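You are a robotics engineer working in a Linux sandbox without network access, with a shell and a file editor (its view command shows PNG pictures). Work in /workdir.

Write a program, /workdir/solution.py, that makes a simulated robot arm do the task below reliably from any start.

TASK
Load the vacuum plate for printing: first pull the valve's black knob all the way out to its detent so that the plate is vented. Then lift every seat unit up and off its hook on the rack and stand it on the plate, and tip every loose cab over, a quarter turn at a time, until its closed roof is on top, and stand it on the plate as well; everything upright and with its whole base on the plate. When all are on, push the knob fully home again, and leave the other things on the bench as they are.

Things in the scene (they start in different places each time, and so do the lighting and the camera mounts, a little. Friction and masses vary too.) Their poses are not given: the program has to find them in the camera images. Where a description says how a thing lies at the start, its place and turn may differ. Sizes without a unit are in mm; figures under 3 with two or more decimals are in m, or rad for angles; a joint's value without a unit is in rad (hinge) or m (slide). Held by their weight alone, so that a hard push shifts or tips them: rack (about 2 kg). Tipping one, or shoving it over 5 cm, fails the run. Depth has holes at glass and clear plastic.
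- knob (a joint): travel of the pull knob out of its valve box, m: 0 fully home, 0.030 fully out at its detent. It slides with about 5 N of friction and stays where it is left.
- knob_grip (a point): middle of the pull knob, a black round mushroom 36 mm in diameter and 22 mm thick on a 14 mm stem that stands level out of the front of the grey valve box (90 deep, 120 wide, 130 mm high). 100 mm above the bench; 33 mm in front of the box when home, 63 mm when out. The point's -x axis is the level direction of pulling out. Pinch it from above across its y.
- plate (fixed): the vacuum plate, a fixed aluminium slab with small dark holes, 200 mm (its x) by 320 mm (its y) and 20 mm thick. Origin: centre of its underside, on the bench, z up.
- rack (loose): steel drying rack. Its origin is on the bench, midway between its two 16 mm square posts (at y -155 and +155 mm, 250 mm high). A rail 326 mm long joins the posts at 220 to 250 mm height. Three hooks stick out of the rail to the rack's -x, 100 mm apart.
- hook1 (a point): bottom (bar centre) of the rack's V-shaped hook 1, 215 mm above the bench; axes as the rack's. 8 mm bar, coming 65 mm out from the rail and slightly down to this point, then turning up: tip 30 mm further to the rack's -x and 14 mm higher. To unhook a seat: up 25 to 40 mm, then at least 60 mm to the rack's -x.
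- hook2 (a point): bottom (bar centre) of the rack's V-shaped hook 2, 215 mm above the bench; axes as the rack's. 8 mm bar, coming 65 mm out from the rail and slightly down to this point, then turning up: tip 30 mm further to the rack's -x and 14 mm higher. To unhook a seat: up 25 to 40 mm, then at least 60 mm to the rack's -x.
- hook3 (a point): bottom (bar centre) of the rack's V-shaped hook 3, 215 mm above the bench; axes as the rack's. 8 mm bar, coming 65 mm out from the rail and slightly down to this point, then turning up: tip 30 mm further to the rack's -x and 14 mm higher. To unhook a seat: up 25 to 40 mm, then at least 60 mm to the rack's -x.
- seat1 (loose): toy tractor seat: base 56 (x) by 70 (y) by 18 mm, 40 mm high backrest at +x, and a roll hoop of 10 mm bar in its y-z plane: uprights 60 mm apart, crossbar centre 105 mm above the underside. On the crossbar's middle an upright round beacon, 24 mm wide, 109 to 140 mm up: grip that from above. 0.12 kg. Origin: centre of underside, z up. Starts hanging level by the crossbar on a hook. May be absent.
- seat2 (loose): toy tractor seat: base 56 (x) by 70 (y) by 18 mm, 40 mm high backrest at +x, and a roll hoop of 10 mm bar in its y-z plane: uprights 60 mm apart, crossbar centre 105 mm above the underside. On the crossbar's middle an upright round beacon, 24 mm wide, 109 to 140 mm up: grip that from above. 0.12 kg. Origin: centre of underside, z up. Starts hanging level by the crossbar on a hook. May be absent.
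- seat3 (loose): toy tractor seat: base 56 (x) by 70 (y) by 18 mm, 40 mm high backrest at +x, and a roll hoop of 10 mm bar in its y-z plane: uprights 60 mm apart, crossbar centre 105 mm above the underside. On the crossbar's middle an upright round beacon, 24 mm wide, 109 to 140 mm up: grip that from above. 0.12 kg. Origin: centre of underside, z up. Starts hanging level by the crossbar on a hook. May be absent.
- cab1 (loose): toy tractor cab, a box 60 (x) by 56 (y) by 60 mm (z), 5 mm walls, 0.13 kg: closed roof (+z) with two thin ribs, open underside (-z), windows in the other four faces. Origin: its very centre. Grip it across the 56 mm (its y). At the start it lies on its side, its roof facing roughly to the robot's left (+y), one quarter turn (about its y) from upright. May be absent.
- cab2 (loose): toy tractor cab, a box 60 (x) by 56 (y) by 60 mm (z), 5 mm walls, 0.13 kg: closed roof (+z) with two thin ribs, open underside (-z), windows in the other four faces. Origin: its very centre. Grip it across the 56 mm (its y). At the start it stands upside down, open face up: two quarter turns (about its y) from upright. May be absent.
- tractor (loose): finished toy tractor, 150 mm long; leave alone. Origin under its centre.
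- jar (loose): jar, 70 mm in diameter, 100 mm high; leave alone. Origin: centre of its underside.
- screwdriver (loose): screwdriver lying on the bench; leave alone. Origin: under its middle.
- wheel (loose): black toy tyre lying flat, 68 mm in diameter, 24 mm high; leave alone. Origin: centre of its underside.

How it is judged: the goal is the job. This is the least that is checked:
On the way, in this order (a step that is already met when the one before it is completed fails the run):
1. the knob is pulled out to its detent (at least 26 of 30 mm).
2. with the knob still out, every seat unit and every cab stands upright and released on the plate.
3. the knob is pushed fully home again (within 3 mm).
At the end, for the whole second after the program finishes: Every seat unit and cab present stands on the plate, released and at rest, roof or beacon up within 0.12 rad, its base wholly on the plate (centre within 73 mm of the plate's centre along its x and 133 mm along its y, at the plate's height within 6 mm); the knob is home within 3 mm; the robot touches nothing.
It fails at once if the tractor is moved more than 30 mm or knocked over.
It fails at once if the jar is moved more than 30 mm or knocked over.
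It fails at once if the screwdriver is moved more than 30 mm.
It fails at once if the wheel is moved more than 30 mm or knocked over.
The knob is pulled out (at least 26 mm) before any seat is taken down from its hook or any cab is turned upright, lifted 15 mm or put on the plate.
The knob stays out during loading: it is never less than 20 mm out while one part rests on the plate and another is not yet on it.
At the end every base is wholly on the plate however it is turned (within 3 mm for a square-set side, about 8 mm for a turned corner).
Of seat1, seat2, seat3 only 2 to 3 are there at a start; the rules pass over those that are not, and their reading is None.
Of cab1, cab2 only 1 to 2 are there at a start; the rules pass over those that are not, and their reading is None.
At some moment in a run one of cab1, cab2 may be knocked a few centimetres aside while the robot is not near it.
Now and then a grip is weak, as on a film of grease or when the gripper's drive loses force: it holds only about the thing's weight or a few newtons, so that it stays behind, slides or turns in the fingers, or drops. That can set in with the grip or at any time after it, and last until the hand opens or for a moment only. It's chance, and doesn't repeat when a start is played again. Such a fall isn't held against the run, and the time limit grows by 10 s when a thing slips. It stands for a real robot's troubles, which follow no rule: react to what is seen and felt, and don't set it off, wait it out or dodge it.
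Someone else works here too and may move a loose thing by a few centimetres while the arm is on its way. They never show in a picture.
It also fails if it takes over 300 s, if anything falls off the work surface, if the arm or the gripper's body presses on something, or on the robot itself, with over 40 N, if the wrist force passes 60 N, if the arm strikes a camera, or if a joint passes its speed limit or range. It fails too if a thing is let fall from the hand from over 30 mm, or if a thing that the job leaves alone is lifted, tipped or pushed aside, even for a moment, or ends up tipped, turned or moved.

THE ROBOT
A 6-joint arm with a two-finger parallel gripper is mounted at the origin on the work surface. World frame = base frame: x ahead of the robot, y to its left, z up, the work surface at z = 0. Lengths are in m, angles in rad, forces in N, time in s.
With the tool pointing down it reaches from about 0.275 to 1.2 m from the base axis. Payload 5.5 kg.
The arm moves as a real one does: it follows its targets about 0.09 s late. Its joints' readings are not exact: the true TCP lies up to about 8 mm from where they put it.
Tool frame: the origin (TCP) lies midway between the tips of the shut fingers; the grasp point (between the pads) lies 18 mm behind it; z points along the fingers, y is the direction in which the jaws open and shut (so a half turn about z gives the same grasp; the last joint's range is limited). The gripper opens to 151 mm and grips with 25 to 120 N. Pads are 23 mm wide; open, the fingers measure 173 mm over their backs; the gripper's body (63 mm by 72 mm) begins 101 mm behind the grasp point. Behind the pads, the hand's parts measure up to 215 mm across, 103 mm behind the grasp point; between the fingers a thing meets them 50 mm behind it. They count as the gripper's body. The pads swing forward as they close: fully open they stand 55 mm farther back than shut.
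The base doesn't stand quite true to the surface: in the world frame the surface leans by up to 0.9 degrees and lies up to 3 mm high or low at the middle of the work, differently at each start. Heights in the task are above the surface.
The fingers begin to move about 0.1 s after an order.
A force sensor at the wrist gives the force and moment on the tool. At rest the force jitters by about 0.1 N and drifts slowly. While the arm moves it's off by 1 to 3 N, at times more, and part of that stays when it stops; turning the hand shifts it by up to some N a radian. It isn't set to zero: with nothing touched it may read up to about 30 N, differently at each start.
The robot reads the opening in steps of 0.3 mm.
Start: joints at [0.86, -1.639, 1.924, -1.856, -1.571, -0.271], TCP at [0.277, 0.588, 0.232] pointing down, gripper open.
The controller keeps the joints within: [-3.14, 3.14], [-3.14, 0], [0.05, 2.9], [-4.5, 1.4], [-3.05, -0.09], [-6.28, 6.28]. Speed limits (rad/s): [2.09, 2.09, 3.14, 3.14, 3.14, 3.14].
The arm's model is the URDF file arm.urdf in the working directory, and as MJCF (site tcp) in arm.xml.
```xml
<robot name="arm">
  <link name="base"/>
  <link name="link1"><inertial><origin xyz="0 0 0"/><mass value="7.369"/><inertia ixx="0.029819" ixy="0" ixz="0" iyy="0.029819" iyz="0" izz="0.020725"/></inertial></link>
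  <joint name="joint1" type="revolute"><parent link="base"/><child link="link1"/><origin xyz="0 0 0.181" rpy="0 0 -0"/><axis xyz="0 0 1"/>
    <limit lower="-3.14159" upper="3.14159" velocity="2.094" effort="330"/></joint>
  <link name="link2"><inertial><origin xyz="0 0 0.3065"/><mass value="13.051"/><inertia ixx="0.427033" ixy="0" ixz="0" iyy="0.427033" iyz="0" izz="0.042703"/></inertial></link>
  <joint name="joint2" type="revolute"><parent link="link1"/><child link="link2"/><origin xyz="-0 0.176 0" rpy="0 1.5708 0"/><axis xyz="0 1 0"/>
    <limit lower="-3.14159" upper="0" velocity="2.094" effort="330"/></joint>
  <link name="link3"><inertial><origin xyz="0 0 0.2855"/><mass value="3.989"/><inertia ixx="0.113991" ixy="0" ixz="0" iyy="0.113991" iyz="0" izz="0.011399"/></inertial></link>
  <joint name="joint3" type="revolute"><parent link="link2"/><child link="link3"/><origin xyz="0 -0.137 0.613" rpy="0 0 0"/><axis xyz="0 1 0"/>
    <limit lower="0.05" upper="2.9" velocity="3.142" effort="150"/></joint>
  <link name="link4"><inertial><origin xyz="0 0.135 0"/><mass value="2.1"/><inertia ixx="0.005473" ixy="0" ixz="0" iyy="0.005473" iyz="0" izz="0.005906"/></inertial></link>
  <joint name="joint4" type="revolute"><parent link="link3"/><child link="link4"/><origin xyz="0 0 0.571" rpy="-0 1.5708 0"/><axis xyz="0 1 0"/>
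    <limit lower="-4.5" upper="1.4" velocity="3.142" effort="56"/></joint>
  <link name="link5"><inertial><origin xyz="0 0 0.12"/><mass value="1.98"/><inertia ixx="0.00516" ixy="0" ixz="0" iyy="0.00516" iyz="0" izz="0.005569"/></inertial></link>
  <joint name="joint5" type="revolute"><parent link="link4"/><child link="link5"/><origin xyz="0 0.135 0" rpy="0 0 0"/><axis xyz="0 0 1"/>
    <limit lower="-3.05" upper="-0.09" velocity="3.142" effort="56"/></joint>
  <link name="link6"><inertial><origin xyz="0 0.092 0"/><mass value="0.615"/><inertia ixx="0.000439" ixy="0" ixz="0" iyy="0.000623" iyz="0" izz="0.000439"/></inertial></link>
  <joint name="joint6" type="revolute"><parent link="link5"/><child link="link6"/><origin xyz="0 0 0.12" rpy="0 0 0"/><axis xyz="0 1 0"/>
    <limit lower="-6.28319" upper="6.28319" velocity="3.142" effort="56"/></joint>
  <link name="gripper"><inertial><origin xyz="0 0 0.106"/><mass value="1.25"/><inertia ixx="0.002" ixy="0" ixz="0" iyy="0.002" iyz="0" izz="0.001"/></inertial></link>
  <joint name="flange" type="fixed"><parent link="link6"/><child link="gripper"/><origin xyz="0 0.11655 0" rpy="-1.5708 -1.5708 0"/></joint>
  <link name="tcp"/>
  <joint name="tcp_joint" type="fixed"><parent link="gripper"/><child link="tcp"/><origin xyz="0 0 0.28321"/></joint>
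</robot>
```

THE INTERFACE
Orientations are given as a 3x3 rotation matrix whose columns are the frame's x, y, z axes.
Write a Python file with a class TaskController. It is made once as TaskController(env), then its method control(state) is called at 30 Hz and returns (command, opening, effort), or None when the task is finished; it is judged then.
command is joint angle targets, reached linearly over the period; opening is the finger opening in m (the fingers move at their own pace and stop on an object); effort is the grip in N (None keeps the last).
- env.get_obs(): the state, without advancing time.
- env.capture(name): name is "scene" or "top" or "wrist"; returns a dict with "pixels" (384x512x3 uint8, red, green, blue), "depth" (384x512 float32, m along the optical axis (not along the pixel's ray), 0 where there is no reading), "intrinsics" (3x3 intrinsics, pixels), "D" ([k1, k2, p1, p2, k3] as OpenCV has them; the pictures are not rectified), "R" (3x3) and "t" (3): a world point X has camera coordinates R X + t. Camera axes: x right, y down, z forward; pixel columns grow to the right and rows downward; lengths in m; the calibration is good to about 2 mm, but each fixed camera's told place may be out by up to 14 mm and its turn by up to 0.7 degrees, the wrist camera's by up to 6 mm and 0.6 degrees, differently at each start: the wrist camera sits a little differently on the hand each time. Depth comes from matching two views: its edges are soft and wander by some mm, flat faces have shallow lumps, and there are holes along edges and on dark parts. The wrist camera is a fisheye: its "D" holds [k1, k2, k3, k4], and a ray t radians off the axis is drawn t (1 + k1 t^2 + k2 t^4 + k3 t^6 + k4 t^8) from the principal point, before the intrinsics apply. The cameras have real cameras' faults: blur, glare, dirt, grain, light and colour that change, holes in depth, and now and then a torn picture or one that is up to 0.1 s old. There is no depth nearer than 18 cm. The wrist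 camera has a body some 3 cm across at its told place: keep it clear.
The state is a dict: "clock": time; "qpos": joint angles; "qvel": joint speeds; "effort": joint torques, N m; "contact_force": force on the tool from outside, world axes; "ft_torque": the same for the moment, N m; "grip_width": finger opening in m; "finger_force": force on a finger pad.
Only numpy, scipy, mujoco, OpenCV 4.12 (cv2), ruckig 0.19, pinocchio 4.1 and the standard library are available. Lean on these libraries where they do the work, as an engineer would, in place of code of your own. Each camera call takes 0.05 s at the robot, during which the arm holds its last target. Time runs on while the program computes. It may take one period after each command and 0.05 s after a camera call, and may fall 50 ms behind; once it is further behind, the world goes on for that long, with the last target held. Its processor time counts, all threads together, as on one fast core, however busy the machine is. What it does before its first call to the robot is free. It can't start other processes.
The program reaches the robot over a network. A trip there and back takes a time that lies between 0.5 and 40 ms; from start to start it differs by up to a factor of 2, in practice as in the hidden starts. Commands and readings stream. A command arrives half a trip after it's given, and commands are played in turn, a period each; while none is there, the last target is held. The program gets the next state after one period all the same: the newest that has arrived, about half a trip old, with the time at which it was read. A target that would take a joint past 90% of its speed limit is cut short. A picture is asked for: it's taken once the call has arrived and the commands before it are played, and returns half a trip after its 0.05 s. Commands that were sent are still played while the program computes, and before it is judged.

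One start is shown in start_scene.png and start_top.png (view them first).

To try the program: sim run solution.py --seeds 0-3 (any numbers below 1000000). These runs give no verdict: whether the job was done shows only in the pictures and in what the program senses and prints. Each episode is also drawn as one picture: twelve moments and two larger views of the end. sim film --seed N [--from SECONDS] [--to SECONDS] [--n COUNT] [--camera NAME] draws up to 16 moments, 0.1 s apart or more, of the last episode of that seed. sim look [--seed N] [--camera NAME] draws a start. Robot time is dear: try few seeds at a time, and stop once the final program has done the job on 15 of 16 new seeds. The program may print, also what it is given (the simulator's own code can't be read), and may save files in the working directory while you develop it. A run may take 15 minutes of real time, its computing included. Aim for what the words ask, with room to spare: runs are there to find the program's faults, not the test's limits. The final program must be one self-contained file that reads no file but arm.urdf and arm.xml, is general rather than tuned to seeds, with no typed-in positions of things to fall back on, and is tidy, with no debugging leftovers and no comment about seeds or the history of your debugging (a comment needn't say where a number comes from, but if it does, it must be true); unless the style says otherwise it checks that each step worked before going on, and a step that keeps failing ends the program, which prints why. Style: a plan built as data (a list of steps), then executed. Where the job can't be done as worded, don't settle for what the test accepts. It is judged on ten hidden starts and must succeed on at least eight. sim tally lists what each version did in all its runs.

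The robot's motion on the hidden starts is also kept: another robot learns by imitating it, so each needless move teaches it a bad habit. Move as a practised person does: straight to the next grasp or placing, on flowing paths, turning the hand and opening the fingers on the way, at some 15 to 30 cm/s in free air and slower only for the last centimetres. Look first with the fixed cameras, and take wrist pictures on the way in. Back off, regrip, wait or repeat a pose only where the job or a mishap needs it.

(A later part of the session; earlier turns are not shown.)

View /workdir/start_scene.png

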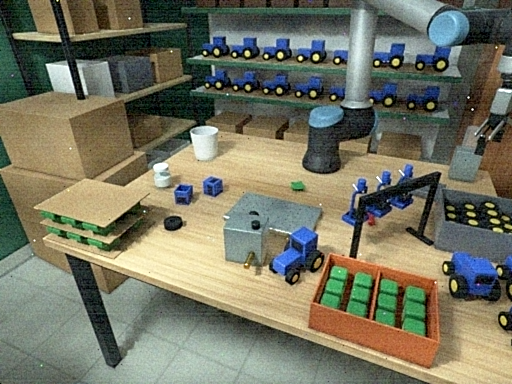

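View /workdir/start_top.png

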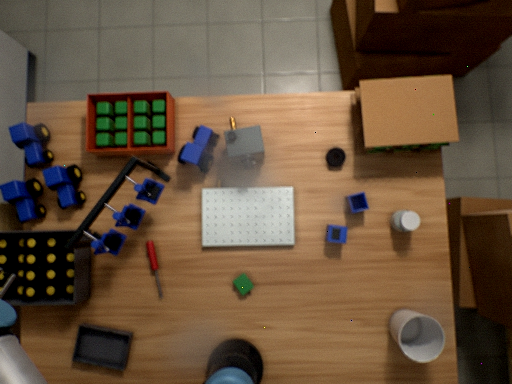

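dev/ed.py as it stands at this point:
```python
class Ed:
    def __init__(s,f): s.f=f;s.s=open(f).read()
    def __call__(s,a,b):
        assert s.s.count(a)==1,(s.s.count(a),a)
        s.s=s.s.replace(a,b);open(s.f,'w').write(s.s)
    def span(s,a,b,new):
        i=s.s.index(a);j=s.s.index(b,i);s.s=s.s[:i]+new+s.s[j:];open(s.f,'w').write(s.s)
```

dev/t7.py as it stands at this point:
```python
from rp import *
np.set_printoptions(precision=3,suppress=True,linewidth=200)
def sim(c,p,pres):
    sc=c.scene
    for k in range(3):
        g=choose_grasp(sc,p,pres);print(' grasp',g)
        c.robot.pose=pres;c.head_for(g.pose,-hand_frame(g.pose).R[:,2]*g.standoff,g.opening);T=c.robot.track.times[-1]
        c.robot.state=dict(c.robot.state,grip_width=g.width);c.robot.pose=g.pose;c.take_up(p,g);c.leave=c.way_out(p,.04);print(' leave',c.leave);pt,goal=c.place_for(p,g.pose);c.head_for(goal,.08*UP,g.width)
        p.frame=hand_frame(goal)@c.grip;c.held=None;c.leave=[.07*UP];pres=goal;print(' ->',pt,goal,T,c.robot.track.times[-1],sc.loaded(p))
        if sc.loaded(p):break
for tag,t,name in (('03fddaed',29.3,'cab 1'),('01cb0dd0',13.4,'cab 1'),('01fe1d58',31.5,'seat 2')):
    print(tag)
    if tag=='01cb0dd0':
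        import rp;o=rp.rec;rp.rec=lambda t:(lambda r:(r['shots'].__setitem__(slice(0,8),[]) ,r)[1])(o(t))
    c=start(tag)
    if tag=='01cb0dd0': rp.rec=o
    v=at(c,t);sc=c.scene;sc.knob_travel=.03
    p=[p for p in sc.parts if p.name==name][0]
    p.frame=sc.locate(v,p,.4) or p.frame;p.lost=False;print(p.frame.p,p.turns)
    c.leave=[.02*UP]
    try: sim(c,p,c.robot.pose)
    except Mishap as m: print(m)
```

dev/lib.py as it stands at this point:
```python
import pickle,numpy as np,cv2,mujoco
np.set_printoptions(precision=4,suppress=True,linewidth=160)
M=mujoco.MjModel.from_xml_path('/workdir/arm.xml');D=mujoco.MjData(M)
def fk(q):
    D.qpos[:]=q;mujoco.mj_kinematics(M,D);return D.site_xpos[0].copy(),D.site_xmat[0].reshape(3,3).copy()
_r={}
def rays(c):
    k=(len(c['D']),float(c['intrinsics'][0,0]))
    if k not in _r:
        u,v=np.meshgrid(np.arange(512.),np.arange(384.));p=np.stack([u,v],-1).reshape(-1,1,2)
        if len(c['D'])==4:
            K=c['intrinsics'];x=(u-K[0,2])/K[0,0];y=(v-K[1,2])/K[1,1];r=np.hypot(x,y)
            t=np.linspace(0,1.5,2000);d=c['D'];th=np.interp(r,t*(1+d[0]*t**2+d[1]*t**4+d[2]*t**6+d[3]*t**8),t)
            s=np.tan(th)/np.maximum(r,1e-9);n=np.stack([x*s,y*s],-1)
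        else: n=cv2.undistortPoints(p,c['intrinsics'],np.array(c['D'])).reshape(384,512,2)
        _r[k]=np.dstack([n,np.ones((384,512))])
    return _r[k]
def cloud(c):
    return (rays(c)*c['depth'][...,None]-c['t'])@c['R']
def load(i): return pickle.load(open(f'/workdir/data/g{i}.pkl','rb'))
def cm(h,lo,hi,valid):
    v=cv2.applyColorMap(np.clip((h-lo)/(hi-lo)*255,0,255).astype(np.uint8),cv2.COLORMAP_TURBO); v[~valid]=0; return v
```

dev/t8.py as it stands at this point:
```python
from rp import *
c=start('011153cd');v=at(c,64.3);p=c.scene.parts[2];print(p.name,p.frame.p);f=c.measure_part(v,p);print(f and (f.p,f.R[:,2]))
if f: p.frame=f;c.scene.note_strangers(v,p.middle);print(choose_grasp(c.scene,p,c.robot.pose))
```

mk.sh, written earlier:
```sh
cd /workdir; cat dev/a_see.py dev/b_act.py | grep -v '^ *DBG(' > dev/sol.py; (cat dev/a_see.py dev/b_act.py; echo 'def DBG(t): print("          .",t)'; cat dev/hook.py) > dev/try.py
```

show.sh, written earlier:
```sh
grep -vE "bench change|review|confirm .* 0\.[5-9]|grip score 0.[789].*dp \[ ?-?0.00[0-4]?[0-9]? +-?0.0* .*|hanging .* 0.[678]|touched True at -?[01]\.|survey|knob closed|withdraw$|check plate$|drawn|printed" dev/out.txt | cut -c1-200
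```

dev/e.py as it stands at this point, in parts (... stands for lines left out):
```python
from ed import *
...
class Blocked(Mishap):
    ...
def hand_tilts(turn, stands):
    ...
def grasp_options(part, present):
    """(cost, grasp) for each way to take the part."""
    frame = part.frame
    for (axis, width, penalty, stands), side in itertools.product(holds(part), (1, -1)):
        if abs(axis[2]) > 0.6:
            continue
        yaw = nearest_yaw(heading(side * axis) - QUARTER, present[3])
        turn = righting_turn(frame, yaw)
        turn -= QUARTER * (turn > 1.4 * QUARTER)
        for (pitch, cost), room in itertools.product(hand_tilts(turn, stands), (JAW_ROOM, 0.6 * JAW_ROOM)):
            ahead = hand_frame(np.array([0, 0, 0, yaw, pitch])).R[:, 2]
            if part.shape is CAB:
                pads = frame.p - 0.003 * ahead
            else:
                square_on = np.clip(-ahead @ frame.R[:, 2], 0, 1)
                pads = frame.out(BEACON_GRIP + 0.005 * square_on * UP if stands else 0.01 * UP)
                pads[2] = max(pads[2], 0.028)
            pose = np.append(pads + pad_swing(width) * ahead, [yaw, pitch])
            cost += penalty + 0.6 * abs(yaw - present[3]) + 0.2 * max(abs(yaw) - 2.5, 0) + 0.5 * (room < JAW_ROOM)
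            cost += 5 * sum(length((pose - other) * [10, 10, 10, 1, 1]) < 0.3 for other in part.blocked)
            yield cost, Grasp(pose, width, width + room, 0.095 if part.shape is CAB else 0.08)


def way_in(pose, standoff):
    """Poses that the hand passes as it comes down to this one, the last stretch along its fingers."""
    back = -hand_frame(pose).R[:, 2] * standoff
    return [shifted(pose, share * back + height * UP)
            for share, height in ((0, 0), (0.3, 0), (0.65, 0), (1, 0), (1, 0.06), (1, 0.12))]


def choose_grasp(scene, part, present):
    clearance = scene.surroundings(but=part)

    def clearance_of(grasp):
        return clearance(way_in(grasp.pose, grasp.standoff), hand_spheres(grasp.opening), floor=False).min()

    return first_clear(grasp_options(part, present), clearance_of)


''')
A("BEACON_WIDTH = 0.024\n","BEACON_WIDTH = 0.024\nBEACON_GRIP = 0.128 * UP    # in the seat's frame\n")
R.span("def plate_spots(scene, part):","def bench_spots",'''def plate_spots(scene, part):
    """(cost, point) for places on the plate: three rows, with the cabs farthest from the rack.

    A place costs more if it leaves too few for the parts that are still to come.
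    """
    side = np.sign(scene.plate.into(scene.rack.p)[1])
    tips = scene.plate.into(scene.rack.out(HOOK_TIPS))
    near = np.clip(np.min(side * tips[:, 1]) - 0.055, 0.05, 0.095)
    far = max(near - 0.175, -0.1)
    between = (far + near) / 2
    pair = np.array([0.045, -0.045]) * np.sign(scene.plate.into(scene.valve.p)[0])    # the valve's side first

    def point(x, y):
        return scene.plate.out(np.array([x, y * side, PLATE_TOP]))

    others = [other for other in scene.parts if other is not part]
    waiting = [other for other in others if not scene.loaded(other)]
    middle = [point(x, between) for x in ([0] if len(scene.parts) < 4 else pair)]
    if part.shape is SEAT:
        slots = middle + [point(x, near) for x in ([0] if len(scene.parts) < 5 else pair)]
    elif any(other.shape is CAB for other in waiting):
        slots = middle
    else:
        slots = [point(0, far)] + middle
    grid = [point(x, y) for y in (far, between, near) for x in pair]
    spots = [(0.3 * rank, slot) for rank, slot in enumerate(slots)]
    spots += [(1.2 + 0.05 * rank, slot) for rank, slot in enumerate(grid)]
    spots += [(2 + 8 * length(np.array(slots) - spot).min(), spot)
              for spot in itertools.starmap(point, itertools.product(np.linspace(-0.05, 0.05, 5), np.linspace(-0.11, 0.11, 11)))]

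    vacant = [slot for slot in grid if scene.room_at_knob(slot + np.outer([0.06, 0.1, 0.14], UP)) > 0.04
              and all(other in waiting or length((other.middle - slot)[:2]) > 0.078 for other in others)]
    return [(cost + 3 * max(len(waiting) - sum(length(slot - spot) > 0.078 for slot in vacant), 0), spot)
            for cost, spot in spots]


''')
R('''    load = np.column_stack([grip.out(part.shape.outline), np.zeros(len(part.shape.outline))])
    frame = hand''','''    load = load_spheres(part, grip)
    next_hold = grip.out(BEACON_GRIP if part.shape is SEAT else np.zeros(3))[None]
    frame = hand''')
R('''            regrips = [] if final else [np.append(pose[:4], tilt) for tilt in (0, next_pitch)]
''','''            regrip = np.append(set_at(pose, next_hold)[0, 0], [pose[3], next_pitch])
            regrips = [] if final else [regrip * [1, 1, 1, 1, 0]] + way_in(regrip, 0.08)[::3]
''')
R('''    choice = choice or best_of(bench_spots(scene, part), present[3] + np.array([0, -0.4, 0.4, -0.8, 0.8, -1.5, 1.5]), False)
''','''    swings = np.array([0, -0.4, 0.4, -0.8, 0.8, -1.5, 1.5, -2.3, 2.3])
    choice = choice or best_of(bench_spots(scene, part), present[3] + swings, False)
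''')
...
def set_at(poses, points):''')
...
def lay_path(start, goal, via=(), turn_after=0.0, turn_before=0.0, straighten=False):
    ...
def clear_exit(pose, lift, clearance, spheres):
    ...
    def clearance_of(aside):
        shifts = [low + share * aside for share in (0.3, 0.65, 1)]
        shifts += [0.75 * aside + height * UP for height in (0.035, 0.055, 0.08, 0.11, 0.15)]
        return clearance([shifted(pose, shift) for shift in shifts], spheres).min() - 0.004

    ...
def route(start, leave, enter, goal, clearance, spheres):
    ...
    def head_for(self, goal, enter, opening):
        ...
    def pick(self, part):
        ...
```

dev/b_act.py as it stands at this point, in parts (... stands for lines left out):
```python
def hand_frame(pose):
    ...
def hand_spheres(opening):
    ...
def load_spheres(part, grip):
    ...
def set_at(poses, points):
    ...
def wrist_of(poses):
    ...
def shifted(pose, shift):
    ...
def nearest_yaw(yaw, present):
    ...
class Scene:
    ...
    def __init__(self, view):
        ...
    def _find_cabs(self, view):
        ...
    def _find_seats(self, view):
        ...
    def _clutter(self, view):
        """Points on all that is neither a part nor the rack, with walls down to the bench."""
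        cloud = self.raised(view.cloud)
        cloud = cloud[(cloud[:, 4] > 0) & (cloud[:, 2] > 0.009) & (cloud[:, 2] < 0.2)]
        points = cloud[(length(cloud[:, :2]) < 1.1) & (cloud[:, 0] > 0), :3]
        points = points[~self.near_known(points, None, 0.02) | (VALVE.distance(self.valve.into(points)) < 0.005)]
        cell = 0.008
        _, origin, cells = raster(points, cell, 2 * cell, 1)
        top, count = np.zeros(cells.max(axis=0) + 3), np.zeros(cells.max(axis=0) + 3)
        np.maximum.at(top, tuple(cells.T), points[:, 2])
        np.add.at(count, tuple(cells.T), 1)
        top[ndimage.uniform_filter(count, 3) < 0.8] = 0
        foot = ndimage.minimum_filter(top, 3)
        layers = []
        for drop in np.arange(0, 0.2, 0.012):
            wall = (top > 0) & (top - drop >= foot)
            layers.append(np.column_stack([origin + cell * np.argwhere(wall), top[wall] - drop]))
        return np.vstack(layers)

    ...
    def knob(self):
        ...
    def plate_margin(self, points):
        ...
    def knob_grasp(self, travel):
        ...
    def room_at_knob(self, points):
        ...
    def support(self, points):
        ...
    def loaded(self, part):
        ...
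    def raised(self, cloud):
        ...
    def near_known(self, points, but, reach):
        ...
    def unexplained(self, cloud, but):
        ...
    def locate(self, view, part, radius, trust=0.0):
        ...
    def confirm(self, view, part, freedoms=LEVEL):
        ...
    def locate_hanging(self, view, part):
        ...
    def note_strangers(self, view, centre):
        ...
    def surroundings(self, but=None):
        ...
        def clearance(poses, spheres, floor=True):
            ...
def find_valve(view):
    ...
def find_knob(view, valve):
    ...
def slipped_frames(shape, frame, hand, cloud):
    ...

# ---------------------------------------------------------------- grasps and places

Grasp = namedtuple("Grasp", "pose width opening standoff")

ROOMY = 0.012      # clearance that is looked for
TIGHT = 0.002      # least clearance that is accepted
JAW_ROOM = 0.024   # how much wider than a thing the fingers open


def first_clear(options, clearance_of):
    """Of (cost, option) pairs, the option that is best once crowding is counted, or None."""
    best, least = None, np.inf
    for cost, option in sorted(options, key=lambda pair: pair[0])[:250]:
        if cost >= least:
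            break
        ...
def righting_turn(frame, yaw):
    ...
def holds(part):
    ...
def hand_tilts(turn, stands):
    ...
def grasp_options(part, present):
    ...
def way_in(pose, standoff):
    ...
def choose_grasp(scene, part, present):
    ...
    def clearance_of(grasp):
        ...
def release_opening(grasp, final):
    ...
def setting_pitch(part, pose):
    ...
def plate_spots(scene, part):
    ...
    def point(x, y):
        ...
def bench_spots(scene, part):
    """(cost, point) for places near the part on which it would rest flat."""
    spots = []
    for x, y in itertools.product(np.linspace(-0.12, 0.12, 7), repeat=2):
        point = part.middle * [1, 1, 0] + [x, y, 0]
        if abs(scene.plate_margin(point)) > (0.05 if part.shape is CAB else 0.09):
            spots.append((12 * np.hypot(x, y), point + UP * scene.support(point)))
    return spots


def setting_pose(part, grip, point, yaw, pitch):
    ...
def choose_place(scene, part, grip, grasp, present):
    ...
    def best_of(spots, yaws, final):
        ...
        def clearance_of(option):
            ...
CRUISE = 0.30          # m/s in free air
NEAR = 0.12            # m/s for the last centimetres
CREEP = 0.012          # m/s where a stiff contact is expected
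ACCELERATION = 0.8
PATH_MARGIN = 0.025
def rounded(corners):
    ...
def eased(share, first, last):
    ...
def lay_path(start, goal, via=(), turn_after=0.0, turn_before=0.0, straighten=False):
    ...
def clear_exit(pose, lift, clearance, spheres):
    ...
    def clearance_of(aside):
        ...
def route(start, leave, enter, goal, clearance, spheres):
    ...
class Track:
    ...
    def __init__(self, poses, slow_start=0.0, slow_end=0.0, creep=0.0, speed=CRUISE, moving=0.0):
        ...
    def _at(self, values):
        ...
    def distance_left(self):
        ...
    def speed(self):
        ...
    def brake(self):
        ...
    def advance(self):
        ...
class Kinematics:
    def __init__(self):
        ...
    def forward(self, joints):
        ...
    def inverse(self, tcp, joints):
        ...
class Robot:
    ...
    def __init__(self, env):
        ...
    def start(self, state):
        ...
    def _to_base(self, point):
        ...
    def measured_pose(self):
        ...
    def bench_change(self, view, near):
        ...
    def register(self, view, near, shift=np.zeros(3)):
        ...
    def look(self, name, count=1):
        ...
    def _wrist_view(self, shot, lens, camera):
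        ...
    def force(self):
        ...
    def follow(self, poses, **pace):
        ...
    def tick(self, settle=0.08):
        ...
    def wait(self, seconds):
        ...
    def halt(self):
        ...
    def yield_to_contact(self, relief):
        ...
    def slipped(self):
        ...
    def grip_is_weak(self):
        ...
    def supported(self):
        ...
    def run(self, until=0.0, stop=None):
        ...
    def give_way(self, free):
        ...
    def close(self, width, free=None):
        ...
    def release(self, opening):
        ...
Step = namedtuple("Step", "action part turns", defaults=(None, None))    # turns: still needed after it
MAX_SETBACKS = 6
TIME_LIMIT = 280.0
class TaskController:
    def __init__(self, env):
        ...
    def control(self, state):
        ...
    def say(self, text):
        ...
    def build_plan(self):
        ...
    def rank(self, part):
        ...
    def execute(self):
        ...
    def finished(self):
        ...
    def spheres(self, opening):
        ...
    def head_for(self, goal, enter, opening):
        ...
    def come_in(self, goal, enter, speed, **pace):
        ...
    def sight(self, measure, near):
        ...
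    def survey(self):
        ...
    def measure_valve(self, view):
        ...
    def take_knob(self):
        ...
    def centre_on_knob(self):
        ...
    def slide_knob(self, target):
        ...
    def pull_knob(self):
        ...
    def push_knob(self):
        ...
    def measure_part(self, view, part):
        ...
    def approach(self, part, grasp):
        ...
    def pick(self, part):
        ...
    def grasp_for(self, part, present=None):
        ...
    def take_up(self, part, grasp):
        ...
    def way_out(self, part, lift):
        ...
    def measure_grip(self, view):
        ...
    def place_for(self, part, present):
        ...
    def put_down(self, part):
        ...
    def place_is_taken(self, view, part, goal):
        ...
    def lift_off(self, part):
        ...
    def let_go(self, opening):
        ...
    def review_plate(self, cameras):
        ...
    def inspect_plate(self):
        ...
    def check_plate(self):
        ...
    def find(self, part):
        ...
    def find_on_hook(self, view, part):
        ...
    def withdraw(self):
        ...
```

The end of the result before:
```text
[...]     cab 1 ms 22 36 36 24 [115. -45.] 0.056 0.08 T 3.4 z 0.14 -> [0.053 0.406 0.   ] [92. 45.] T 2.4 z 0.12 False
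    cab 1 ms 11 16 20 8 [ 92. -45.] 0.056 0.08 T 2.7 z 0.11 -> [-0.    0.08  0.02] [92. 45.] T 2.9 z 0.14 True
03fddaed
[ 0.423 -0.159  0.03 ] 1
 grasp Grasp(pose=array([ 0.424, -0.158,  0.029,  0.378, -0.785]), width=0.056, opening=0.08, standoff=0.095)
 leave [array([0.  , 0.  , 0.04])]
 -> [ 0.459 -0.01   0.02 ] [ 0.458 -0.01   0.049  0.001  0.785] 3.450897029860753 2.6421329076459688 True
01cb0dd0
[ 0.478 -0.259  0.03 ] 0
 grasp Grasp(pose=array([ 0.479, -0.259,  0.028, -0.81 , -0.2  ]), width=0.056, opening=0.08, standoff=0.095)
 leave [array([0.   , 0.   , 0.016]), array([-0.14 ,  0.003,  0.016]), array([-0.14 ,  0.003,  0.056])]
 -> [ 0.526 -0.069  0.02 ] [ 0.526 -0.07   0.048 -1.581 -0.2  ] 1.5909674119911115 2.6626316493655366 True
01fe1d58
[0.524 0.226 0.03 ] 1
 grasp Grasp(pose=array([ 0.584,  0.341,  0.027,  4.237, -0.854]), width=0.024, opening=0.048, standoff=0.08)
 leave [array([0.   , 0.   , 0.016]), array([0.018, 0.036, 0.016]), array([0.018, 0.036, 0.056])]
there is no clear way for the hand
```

```bash
cd /workdir/dev; cat > e.py <<'E'
from ed import *
R=Ed('b_act.py')
R.span("def way_in(pose, standoff):","def choose_grasp",'''def way_in(shape, pose):
    """Poses that the hand passes as it comes down to this one, the last stretch along its fingers.

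    A seat is too long to be drawn out from under anything, so the way straight up counts as well.
    """
    back = -hand_frame(pose).R[:, 2] * STANDOFF[shape]
    stations = [(0, 0), (0.3, 0), (0.65, 0), (1, 0), (1, 0.06), (1, 0.12)]
    stations += [(0, 0.05), (0, 0.1), (0, 0.15)] if shape is SEAT else []
    return [shifted(pose, share * back + height * UP) for share, height in stations]


''')
R("way_in(grasp.pose, grasp.standoff)","way_in(part.shape, grasp.pose)")
R("way_in(regrip, 0.08)[::3]","way_in(part.shape, regrip)[::2]")
R("width + room, 0.095 if part.shape is CAB else 0.08)","width + room, STANDOFF[part.shape])")
R("JAW_ROOM = 0.024   # how much wider than a thing the fingers open\n","JAW_ROOM = 0.024   # how much wider than a thing the fingers open\nSTANDOFF = {CAB: 0.095, SEAT: 0.08}    # how far off a grasp the wrist picture is taken\n")
R("(1.2 + 0.05 * rank, slot)","(1.9 + 0.05 * rank, slot)")
R("shifts = [low + share * aside for share in (0.3, 0.65, 1)]","shifts = [low + share * aside for share in np.linspace(0, 1, 2 + int(length(aside) / 0.025))[1:]]")
E
python3 e.py; cd ..; sh dev/mk.sh; python3 dev/t3.py $(seq 0 39) | cut -c1-200 > dev/t3.txt; grep -E "MISHAP|NO GR|False" dev/t3.txt | grep -vE " -(45|39).\] 0.056.* (45|51).\] T" ; awk '/^ /{for(i=4;i<=7;i++) if($i>90){print;break}}' dev/t3.txt; grep -A6 -E "^(25|30|34|5) " dev/t3.txt | cut -c1-130; python3 dev/t7.py
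```

```text
    cab 1 ms 89 16 41 14 [-49.   0.] 0.056 0.08 T 2.5 z 0.14 -> [0.104 0.255 0.   ] [-95.   0.] T 1.6 z 0.12 False
    cab 2 ms 181 7 17 9 [ 81. -17.] 0.056 0.08 T 2.1 z 0.14 -> [-0.045  0.231  0.   ] [ 81. -17.] T 1.4 z 0.12 False
    cab 2 ms 4 7 15 128 [-34. -45.] 0.056 0.08 T 2.7 z 0.11 -> [ 0.045 -0.008  0.02 ] [-90.  45.] T 3.4 z 0.21 True
    cab 2 ms 14 24 114 10 [  8. -45.] 0.056 0.08 T 1.9 z 0.12 -> [-0.101  0.317  0.   ] [ 8. 45.] T 2.5 z 0.12 False
    cab 2 ms 4 8 17 95 [  8. -45.] 0.056 0.08 T 2.7 z 0.11 -> [-0.045 -0.008  0.02 ] [-2. 45.] T 3.2 z 0.21 True
    seat 3 ms 4 7 128 15 [65.  0.] 0.024 0.048 T 2.4 z 0.34 -> [-0.05 -0.11  0.02] [89.  0.] T 2.5 z 0.29 True
    cab 1 ms 33 14 106 10 [-62. -34.] 0.056 0.08 T 2.0 z 0.13 -> [-0.    0.08  0.02] [-4. 56.] T 2.8 z 0.14 True
    seat 2 ms 4 5 137 40 [-122.    0.] 0.024 0.048 T 2.3 z 0.34 -> [-0.025  0.066  0.02 ] [-89.   0.] T 3.3 z 0.33 True
    seat 3 ms 4 6 174 96 [-118.    0.] 0.024 0.048 T 3.0 z 0.34 -> [ 0.025 -0.022  0.02 ] [1. 0.] T 3.7 z 0.33 True
    cab 2 ms 181 7 17 9 [ 81. -17.] 0.056 0.08 T 2.1 z 0.14 -> [-0.045  0.231  0.   ] [ 81. -17.] T 1.4 z 0.12 False
5 1.28 0.25 0.02 T 3.7 zmax 0.29 knob on plate [-0.117  0.069] 14117 [('pick', 'cab 2'), ('pick', 'cab 2'), ('pick', 'cab 1'), ('p
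    cab 2 ms 12 23 34 19 [-57. -45.] 0.056 0.08 T 2.4 z 0.14 -> [-0.191  0.292  0.   ] [-34.  45.] T 2.4 z 0.12 False
    cab 2 ms 4 7 15 128 [-34. -45.] 0.056 0.08 T 2.7 z 0.11 -> [ 0.045 -0.008  0.02 ] [-90.  45.] T 3.4 z 0.21 True
    cab 1 ms 89 16 41 14 [-49.   0.] 0.056 0.08 T 2.5 z 0.14 -> [0.104 0.255 0.   ] [-95.   0.] T 1.6 z 0.12 False
    cab 1 ms 8 15 28 22 [-95. -45.] 0.056 0.08 T 2.2 z 0.11 -> [0.   0.08 0.02] [-90.  45.] T 2.5 z 0.14 True
    seat 1 ms 8 17 22 35 [-98.   0.] 0.024 0.048 T 2.8 z 0.34 -> [-0.045 -0.008  0.02 ] [-90.   0.] T 2.0 z 0.29 True
    seat 2 ms 8 13 22 31 [-99.   0.] 0.024 0.048 T 2.2 z 0.34 -> [-0.    -0.095  0.02 ] [-90.   0.] T 1.8 z 0.29 True
--
25 0.71 0.01 0.02 T 4.4 zmax 0.30 knob on plate [-0.12 -0.03] 14396 [('pick', 'cab 1'), ('pick', 'cab 1'), ('pick', 'seat 1'), ('p
    cab 1 ms 6 13 14 12 [ 10. -45.] 0.056 0.08 T 2.8 z 0.14 -> [-0.049  0.24   0.   ] [10. 45.] T 2.3 z 0.12 False
    cab 1 ms 4 8 19 12 [ 10. -45.] 0.056 0.08 T 2.7 z 0.11 -> [-0.    0.08  0.02] [89. 45.] T 2.6 z 0.14 True
    seat 1 ms 5 8 14 15 [66.  0.] 0.024 0.048 T 2.8 z 0.34 -> [ 0.045 -0.008  0.02 ] [89.  0.] T 2.2 z 0.29 True
    seat 2 ms 4 7 31 18 [69.  0.] 0.024 0.048 T 2.5 z 0.34 -> [ 0.045 -0.095  0.02 ] [89.  0.] T 2.1 z 0.29 True
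    seat 3 ms 4 7 128 15 [65.  0.] 0.024 0.048 T 2.4 z 0.34 -> [-0.05 -0.11  0.02] [89.  0.] T 2.5 z 0.29 True
26 0.91 0.03 0.07 T 4.4 zmax 0.30 knob on plate [ 0.141 -0.15 ] 14028 [('pick', 'cab 1'), ('pick', 'seat 2'), ('pick', 'seat 1'), 
--
30 0.83 0.03 0.06 T 4.5 zmax 0.30 knob on plate [-0.138  0.003] 14285 [('pick', 'cab 2'), ('pick', 'cab 2'), ('pick', 'cab 1'), ('
    cab 2 ms 21 39 34 25 [ 26. -45.] 0.056 0.08 T 2.8 z 0.14 -> [0.001 0.246 0.   ] [26. 45.] T 2.3 z 0.12 False
    cab 2 ms 13 8 23 17 [ 26. -45.] 0.056 0.08 T 2.7 z 0.11 -> [ 0.045 -0.008  0.02 ] [-93.  45.] T 3.0 z 0.14 True
    cab 1 ms 4 8 14 11 [-101.  -45.] 0.056 0.08 T 2.9 z 0.12 -> [0.   0.08 0.02] [-93.  45.] T 2.7 z 0.14 True
    seat 1 ms 4 38 14 17 [-113.    0.] 0.024 0.048 T 3.0 z 0.35 -> [-0.045 -0.095  0.02 ] [-93.   0.] T 2.0 z 0.29 True
    seat 2 ms 4 6 14 63 [-120.    0.] 0.024 0.048 T 2.2 z 0.34 -> [-0.045 -0.008  0.02 ] [-183.    0.] T 3.1 z 0.33 True
    seat 3 ms 4 8 10 17 [-116.    0.] 0.024 0.048 T 2.8 z 0.34 -> [ 0.045 -0.095  0.02 ] [-93.   0.] T 2.4 z 0.29 True
--
34 0.76 0.01 0.04 T 4.6 zmax 0.30 knob on plate [-0.177  0.039] 14547 [('pick', 'cab 1'), ('pick', 'seat 1'), ('pick', 'seat 2'), 
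    cab 1 ms 3 33 37 23 [-98. -45.] 0.056 0.08 T 2.4 z 0.14 -> [-0.045 -0.008  0.02 ] [-89.  45.] T 2.6 z 0.14 True
    seat 1 ms 11 14 36 32 [-116.    0.] 0.024 0.048 T 2.6 z 0.34 -> [-0.    -0.095  0.02 ] [-89.   0.] T 2.0 z 0.29 True
    seat 2 ms 4 5 137 40 [-122.    0.] 0.024 0.048 T 2.3 z 0.34 -> [-0.025  0.066  0.02 ] [-89.   0.] T 3.3 z 0.33 True
    seat 3 ms 4 6 174 96 [-118.    0.] 0.024 0.048 T 3.0 z 0.34 -> [ 0.025 -0.022  0.02 ] [1. 0.] T 3.7 z 0.33 True
35 1.13 0.03 0.08 T 3.9 zmax 0.29 knob on plate [-0.132  0.042] 14115 [('pick', 'cab 1'), ('pick', 'cab 1'), ('pick', 'seat 1'), (
    cab 1 ms 37 30 19 15 [115. -45.] 0.056 0.08 T 3.4 z 0.14 -> [0.053 0.406 0.   ] [92. 45.] T 2.4 z 0.12 False
03fddaed
[ 0.423 -0.159  0.03 ] 1
 grasp Grasp(pose=array([ 0.424, -0.158,  0.029,  0.378, -0.785]), width=0.056, opening=0.08, standoff=0.095)
 leave [array([0.  , 0.  , 0.04])]
 -> [ 0.459 -0.01   0.02 ] [ 0.458 -0.01   0.049  0.001  0.785] 3.450897029860753 2.6421329076459688 True
01cb0dd0
[ 0.478 -0.259  0.03 ] 0
 grasp Grasp(pose=array([ 0.479, -0.259,  0.028, -0.81 , -0.2  ]), width=0.056, opening=0.08, standoff=0.095)
 leave [array([0.   , 0.   , 0.016]), array([-0.055,  0.058,  0.016]), array([-0.055,  0.058,  0.056])]
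 -> [ 0.526 -0.069  0.02 ] [ 0.526 -0.07   0.048 -1.581 -0.2  ] 1.5909674119911115 2.204101664189294 True
01fe1d58
[0.524 0.226 0.03 ] 1
 grasp Grasp(pose=array([ 0.584,  0.341,  0.028,  4.237, -1.054]), width=0.024, opening=0.048, standoff=0.08)
 leave [array([0.   , 0.   , 0.016]), array([0.038, 0.012, 0.016]), array([0.038, 0.012, 0.056])]
there is no clear way for the hand
```

```bash
cd /workdir/dev; cat > e.py <<'E'
from ed import *
R=Ed('b_act.py')
R("[(0, 0.05), (0, 0.1), (0, 0.15)] if","[(0, height) for height in (0.06, 0.11, 0.15, 0.18, 0.21)] if")
E
python3 e.py; cd ..; sh dev/mk.sh;  python3 dev/t7.py | tail -12; cat > dev/t8.py <<'E'
from lib import load
from sol import *
np.set_printoptions(precision=3,suppress=True,linewidth=200)
for i in range(40):
    c=merged(load(i)['top']);view=View(c,Lens(c),Frame(c['R'],c['t']).inverse());sc=Scene(view)
    P=sc.clutter.data;P=P[(sc.plate_margin(P)>-.01)&(P[:,2]<.09)]
    if len(P): q=sc.plate.into(P);print(i,len(P),q.min(0),q.max(0))
    if i==34: print(sc.plate.into(sc.rack.out(HOOK_TIPS)),sc.plate.into(sc.valve.p))
E
python3 dev/t8.py
```

```text
 leave [array([0.  , 0.  , 0.04])]
 -> [ 0.459 -0.01   0.02 ] [ 0.458 -0.01   0.049  0.001  0.785] 3.450897029860753 2.6421329076459688 True
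01cb0dd0
[ 0.478 -0.259  0.03 ] 0
 grasp Grasp(pose=array([ 0.479, -0.259,  0.028, -0.81 , -0.2  ]), width=0.056, opening=0.08, standoff=0.095)
 leave [array([0.   , 0.   , 0.016]), array([-0.055,  0.058,  0.016]), array([-0.055,  0.058,  0.056])]
 -> [ 0.526 -0.069  0.02 ] [ 0.526 -0.07   0.048 -1.581 -0.2  ] 1.5909674119911115 2.204101664189294 True
01fe1d58
[0.524 0.226 0.03 ] 1
 grasp Grasp(pose=array([ 0.53 ,  0.237,  0.021,  1.095, -0.3  ]), width=0.07, opening=0.0844, standoff=0.08)
 leave [array([0.  , 0.  , 0.04])]
there is no room to set it down
0 20 [-0.108 -0.109  0.002] [-0.018  0.142  0.029]
1 4 [0.106 0.096 0.003] [0.107 0.112 0.015]
2 4 [0.107 0.095 0.003] [0.107 0.103 0.018]
3 4 [0.109 0.099 0.   ] [0.11  0.107 0.014]
5 2 [-0.106 -0.106  0.005] [-0.106 -0.106  0.017]
6 4 [0.108 0.091 0.005] [0.108 0.099 0.017]
7 4 [-0.109 -0.102  0.   ] [-0.108 -0.094  0.016]
9 12 [-0.108 -0.102  0.004] [0.064 0.119 0.03 ]
10 27 [-0.032 -0.114  0.003] [0.073 0.101 0.031]
11 4 [0.108 0.096 0.004] [0.108 0.104 0.02 ]
12 2 [-0.108 -0.098  0.007] [-0.108 -0.098  0.019]
13 2 [0.107 0.102 0.006] [0.107 0.102 0.018]
14 1 [0.106 0.089 0.009] [0.106 0.089 0.009]
15 4 [-0.107 -0.103  0.002] [-0.106 -0.095  0.016]
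16 4 [-0.106 -0.102  0.001] [-0.106 -0.094  0.018]
17 4 [0.109 0.1   0.004] [0.109 0.108 0.016]
19 5 [-0.108 -0.11   0.001] [-0.107 -0.094  0.021]
23 3 [-0.106 -0.104  0.01 ] [-0.106 -0.096  0.022]
25 5 [-0.107 -0.108  0.002] [-0.107 -0.092  0.014]
27 4 [0.104 0.094 0.004] [0.105 0.102 0.016]
30 4 [-0.106 -0.101  0.008] [-0.106 -0.093  0.022]
32 5 [-0.11  -0.103  0.008] [-0.11  -0.087  0.021]
34 66 [-0.051 -0.041  0.003] [0.074 0.129 0.033]
[[-0.011 -0.268  0.229]
 [ 0.052 -0.345  0.229]
 [ 0.116 -0.423  0.229]] [-0.249  0.068  0.   ]
36 3 [-0.054 -0.026  0.003] [-0.054 -0.026  0.027]
39 26 [-0.108 -0.115  0.002] [0.086 0.132 0.031]
```

```bash
cd /workdir/dev; cat > e.py <<'E'
from ed import *
R=Ed('b_act.py')
R('''        points = points[~self.near_known(points, None, 0.02) |''','''        points = points[(self.plate_margin(points) < -0.004) | (points[:, 2] > 2.5 * PLATE_TOP)]    # the shiny plate looks lumpy
        points = points[~self.near_known(points, None, 0.02) |''')
R('''    spots = []
    for x, y in itertools.product(np.linspace(-0.12, 0.12, 7), repeat=2):
''','''    spots = []
    for x, y in itertools.product(np.linspace(-1, 1, 7) * (0.12 if part.shape is CAB else 0.24), repeat=2):
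''')
E
python3 e.py; cd ..; sh dev/mk.sh;  python3 dev/t7.py | tail -8; cat > dev/t8.py <<'E'
from lib import load,cv2
from sol import *
np.set_printoptions(precision=3,suppress=True,linewidth=200)
ims=[]
for i in range(40):
    c=merged(load(i)['top']);view=View(c,Lens(c),Frame(c['R'],c['t']).inverse());sc=Scene(view)
    P=sc.clutter.data;P=P[np.argsort(P[:,2])];im=np.full((200,320,3),255,np.uint8)
    for p in P: cv2.circle(im,(int((.8-p[1])*200),int((1-p[0])*200)),1,(0,0,255) if p[2]<.018 else (150,150,0),-1)
    for p in sc.parts: cv2.circle(im,(int((.8-p.middle[1])*200),int((1-p.middle[0])*200)),6,(255,0,0))
    cv2.putText(im,str(i),(5,195),0,.5,0);ims.append(im)
cv2.imwrite('dev/m.png',np.vstack([np.hstack(ims[j:j+5]) for j in range(0,40,5)]))
E
python3 dev/t8.py
```

View /workdir/dev/m.png

```text
01fe1d58
[0.524 0.226 0.03 ] 1
 grasp Grasp(pose=array([ 0.53 ,  0.237,  0.021,  1.095, -0.3  ]), width=0.07, opening=0.0844, standoff=0.08)
 leave [array([0.  , 0.  , 0.04])]
 -> [0.305 0.265 0.   ] [ 0.317  0.216  0.022  1.895 -0.3  ] 1.8401405130224529 1.9613927608969357 False
 grasp Grasp(pose=array([ 0.28 ,  0.327,  0.027, -1.247, -0.854]), width=0.024, opening=0.048, standoff=0.08)
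 leave [array([0.  , 0.  , 0.04])]
 -> [ 0.524 -0.135  0.02 ] [ 0.524 -0.149  0.149 -1.553  0.854] 3.822165581756101 3.733960447817963 True
```

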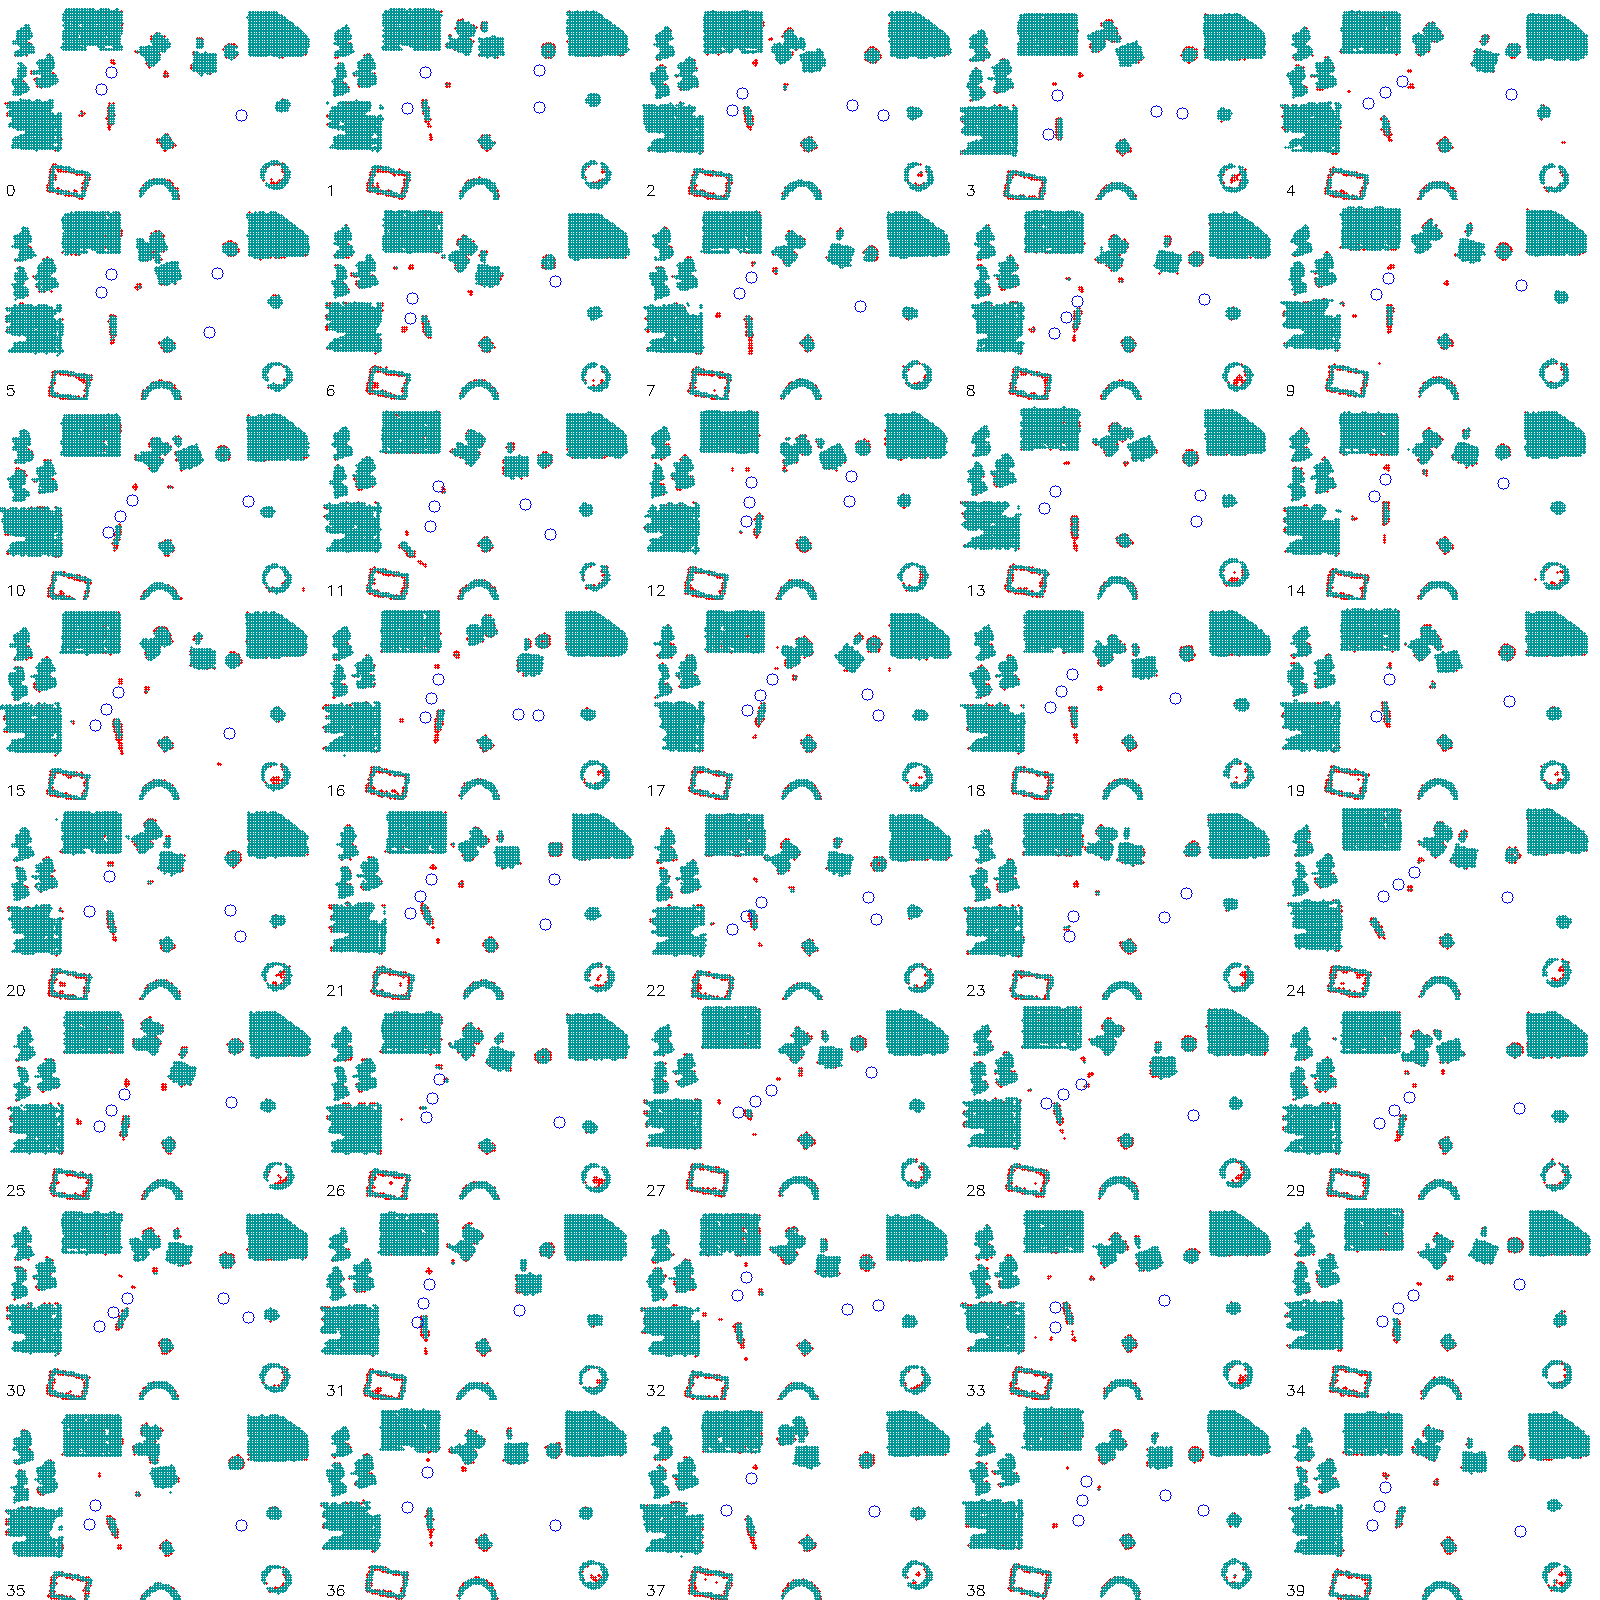

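```bash
cd /workdir; python3 dev/t3.py $(seq 0 39) | cut -c1-200 > dev/t3.txt; grep -E "MISHAP|NO GR|False" dev/t3.txt | grep -vE " -(45|39).\] 0.056.* (45|51).\] T"; sim run dev/try.py --seeds 18-21 > dev/out.txt; sh dev/show.sh | grep -v bears
```

```text
    cab 1 ms 67 13 32 9 [-49.   0.] 0.056 0.08 T 2.5 z 0.14 -> [0.104 0.255 0.   ] [-95.   0.] T 1.6 z 0.12 False
    cab 2 ms 153 7 19 9 [ 81. -17.] 0.056 0.08 T 2.1 z 0.14 -> [-0.045  0.231  0.   ] [ 81. -17.] T 1.4 z 0.12 False
seed 18: ran (46.86 s, 0.29 s of it while the program computed)
  peaks (forces smoothed over 0.04 s; joint_speed as a share of its limit): {'wrist_N': 26.86, 'joint_speed': 0.6}; upsets: ['cab1 knocked at 8.6 s', 'cab1 was moved 35 mm at 9.4 s']
       0.0 s  found cab 1 (2 turns), cab 2 (1 turns), seat 1 (0 turns), seat 2 (0 turns)
       0.0 s  pull knob
       7.1 s  knob moved 30.2 mm, end stop felt, seen 29.9 mm out
       7.1 s  pick: cab 1
              . locate cab 1 0.81 n 1448 d [0.003 0.005 0.   ] up [ 0.  0. -1.]
              . locate cab 2 0.47 n 462 d [ 0.004 -0.023  0.   ] up [0.3 0.9 0. ]
      10.7 s  put down: cab 1
      13.4 s  pick: cab 1
      15.4 s  put down: cab 1
      18.8 s  pick: cab 2
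              . locate cab 2 0.78 n 1915 d [-0.003  0.005  0.   ] up [0.4 0.9 0. ]
      22.7 s  put down: cab 2
      26.2 s  pick: seat 1
      30.1 s  put down: seat 1
      33.2 s  pick: seat 2
      36.6 s  put down: seat 2
      39.7 s  push knob
      44.5 s  knob moved 30.3 mm, end stop felt, seen 0.1 mm out
      45.4 s  done
    WEAK [] maxcpu [(169, 39.7), (179, 42.6), (187, 10.3), (742, 0.0)]
    REC 01b65dbb [-0.0034  0.0014 -0.0038] 9
seed 19: ran (63.71 s, 0.45 s of it while the program computed)
  peaks (forces smoothed over 0.04 s; joint_speed as a share of its limit): {'wrist_N': 19.07, 'joint_speed': 0.86}; upsets: ['cab2 knocked at 21.0 s']
       0.0 s  found cab 1 (1 turns), cab 2 (2 turns), seat 1 (0 turns), seat 2 (0 turns)
       0.0 s  pull knob
       7.1 s  knob moved 28.9 mm, end stop felt, seen 28.6 mm out
       7.1 s  pick: cab 2
              . locate cab 2 0.71 n 1360 d [-0.005  0.002  0.   ] up [ 0.  0. -1.]
      10.3 s  put down: cab 2
      13.0 s  pick: cab 2
      15.0 s  put down: cab 2
      19.6 s  pick: cab 1
              . locate cab 1 0.73 n 1721 d [0.002 0.012 0.   ] up [-0.7 -0.7  0. ]
              . locate cab 2 0.60 n 425 d [-0.034 -0.015  0.   ] up [-0.  0.  1.]
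      25.5 s  put down: cab 1
              . grip score 0.63 n 1959 dp [-0.0034 -0.     -0.0027] ang [ 1.9 87.9  0. ]
              . grip score 0.62 n 1876 dp [-0.0035 -0.     -0.0027] ang [ 2.  88.3 -0. ]
              . grip score 0.62 n 1881 dp [-0.0034  0.     -0.0027] ang [ 2. 88. -0.]
              . touched True at -2.4 F [1.6 0.1 5.9]
              . confirm cab 1 0.36 n 2500 d [ 0.0051 -0.0046  0.    ]
              . locate cab 1 0.59 n 1601 d [ 0.005 -0.004 -0.002] up [0. 1. 0.]
      33.7 s  put down: cab 1: it does not stand on the plate
      33.7 s  pick: cab 1
              . locate cab 1 0.83 n 1433 d [-0.002 -0.001  0.   ] up [0. 1. 0.]
      37.1 s  put down: cab 1
      40.0 s  put down: cab 1: it now needs 1 more quarter turns, not 0
      40.0 s  pick: cab 1
      41.4 s  put down: cab 1
      44.6 s  pick: seat 1
      48.2 s  put down: seat 1
      50.8 s  pick: seat 2
      53.7 s  put down: seat 2
      56.7 s  push knob
      61.3 s  knob moved 30.3 mm, end stop felt, seen -0.2 mm out
      62.2 s  done
    WEAK [] maxcpu [(207, 62.2), (237, 33.7), (299, 59.4), (776, 0.0)]
    REC 01562bcf [-0.0016 -0.0027  0.0001] 8
seed 20: ran (45.48 s, 0.19 s of it while the program computed)
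  peaks (forces smoothed over 0.04 s; joint_speed as a share of its limit): {'wrist_N': 20.08, 'joint_speed': 0.57}; upsets: ['cab2 was moved 26 mm at 4.2 s']
       0.0 s  found cab 1 (2 turns), seat 1 (0 turns), seat 2 (0 turns), seat 3 (0 turns)
       0.0 s  pull knob
       7.2 s  knob moved 29.9 mm, end stop felt, seen 29.0 mm out
       7.2 s  pick: cab 1
              . locate cab 1 0.82 n 1681 d [-0.023  0.026  0.   ] up [ 0.  0. -1.]
      10.3 s  put down: cab 1
              . grip score 0.69 n 1995 dp [0.0007 0.     0.0002] ang [-0.  -0.1 -0. ]
      13.0 s  pick: cab 1
      15.0 s  put down: cab 1
      19.1 s  pick: seat 1
      22.9 s  put down: seat 1
      25.8 s  pick: seat 2
      28.8 s  put down: seat 2
      31.8 s  pick: seat 3
      34.9 s  put down: seat 3
      38.1 s  push knob
      43.1 s  knob moved 30.3 mm, end stop felt, seen -0.3 mm out
      44.0 s  done
    WEAK [] maxcpu [(119, 44.0), (149, 38.1), (187, 41.2), (590, 0.0)]
    REC 036c68e4 [-0.0007  0.0004 -0.003 ] 8
seed 21: ran (40.09 s, 0.28 s of it while the program computed)
  peaks (forces smoothed over 0.04 s; joint_speed as a share of its limit): {'wrist_N': 20.08, 'joint_speed': 0.65}; upsets: ['cab1 knocked at 38.7 s']
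       0.0 s  found cab 1 (1 turns), seat 1 (0 turns), seat 2 (0 turns), seat 3 (0 turns)
       0.0 s  pull knob
       6.8 s  knob moved 29.7 mm, end stop felt, seen 29.1 mm out
       6.8 s  pick: cab 1
              . locate cab 1 0.88 n 1747 d [ 0.001 -0.     0.   ] up [0.3 1.  0. ]
      10.4 s  put down: cab 1
      13.6 s  pick: seat 1
      17.3 s  put down: seat 1
      20.1 s  pick: seat 2
      23.2 s  put down: seat 2
      26.2 s  pick: seat 3
      29.5 s  put down: seat 3
      32.6 s  push knob
              . confirm seat 2 0.48 n 253 d [ 0.0028 -0.0069  0.    ]
      37.6 s  knob moved 30.3 mm, end stop felt, seen -0.1 mm out
      38.5 s  done
    WEAK [] maxcpu [(125, 38.5), (169, 35.7), (227, 32.6), (633, 0.0)]
    REC 020a1884 [ 0.0016  0.001  -0.0026] 8
4 run
```

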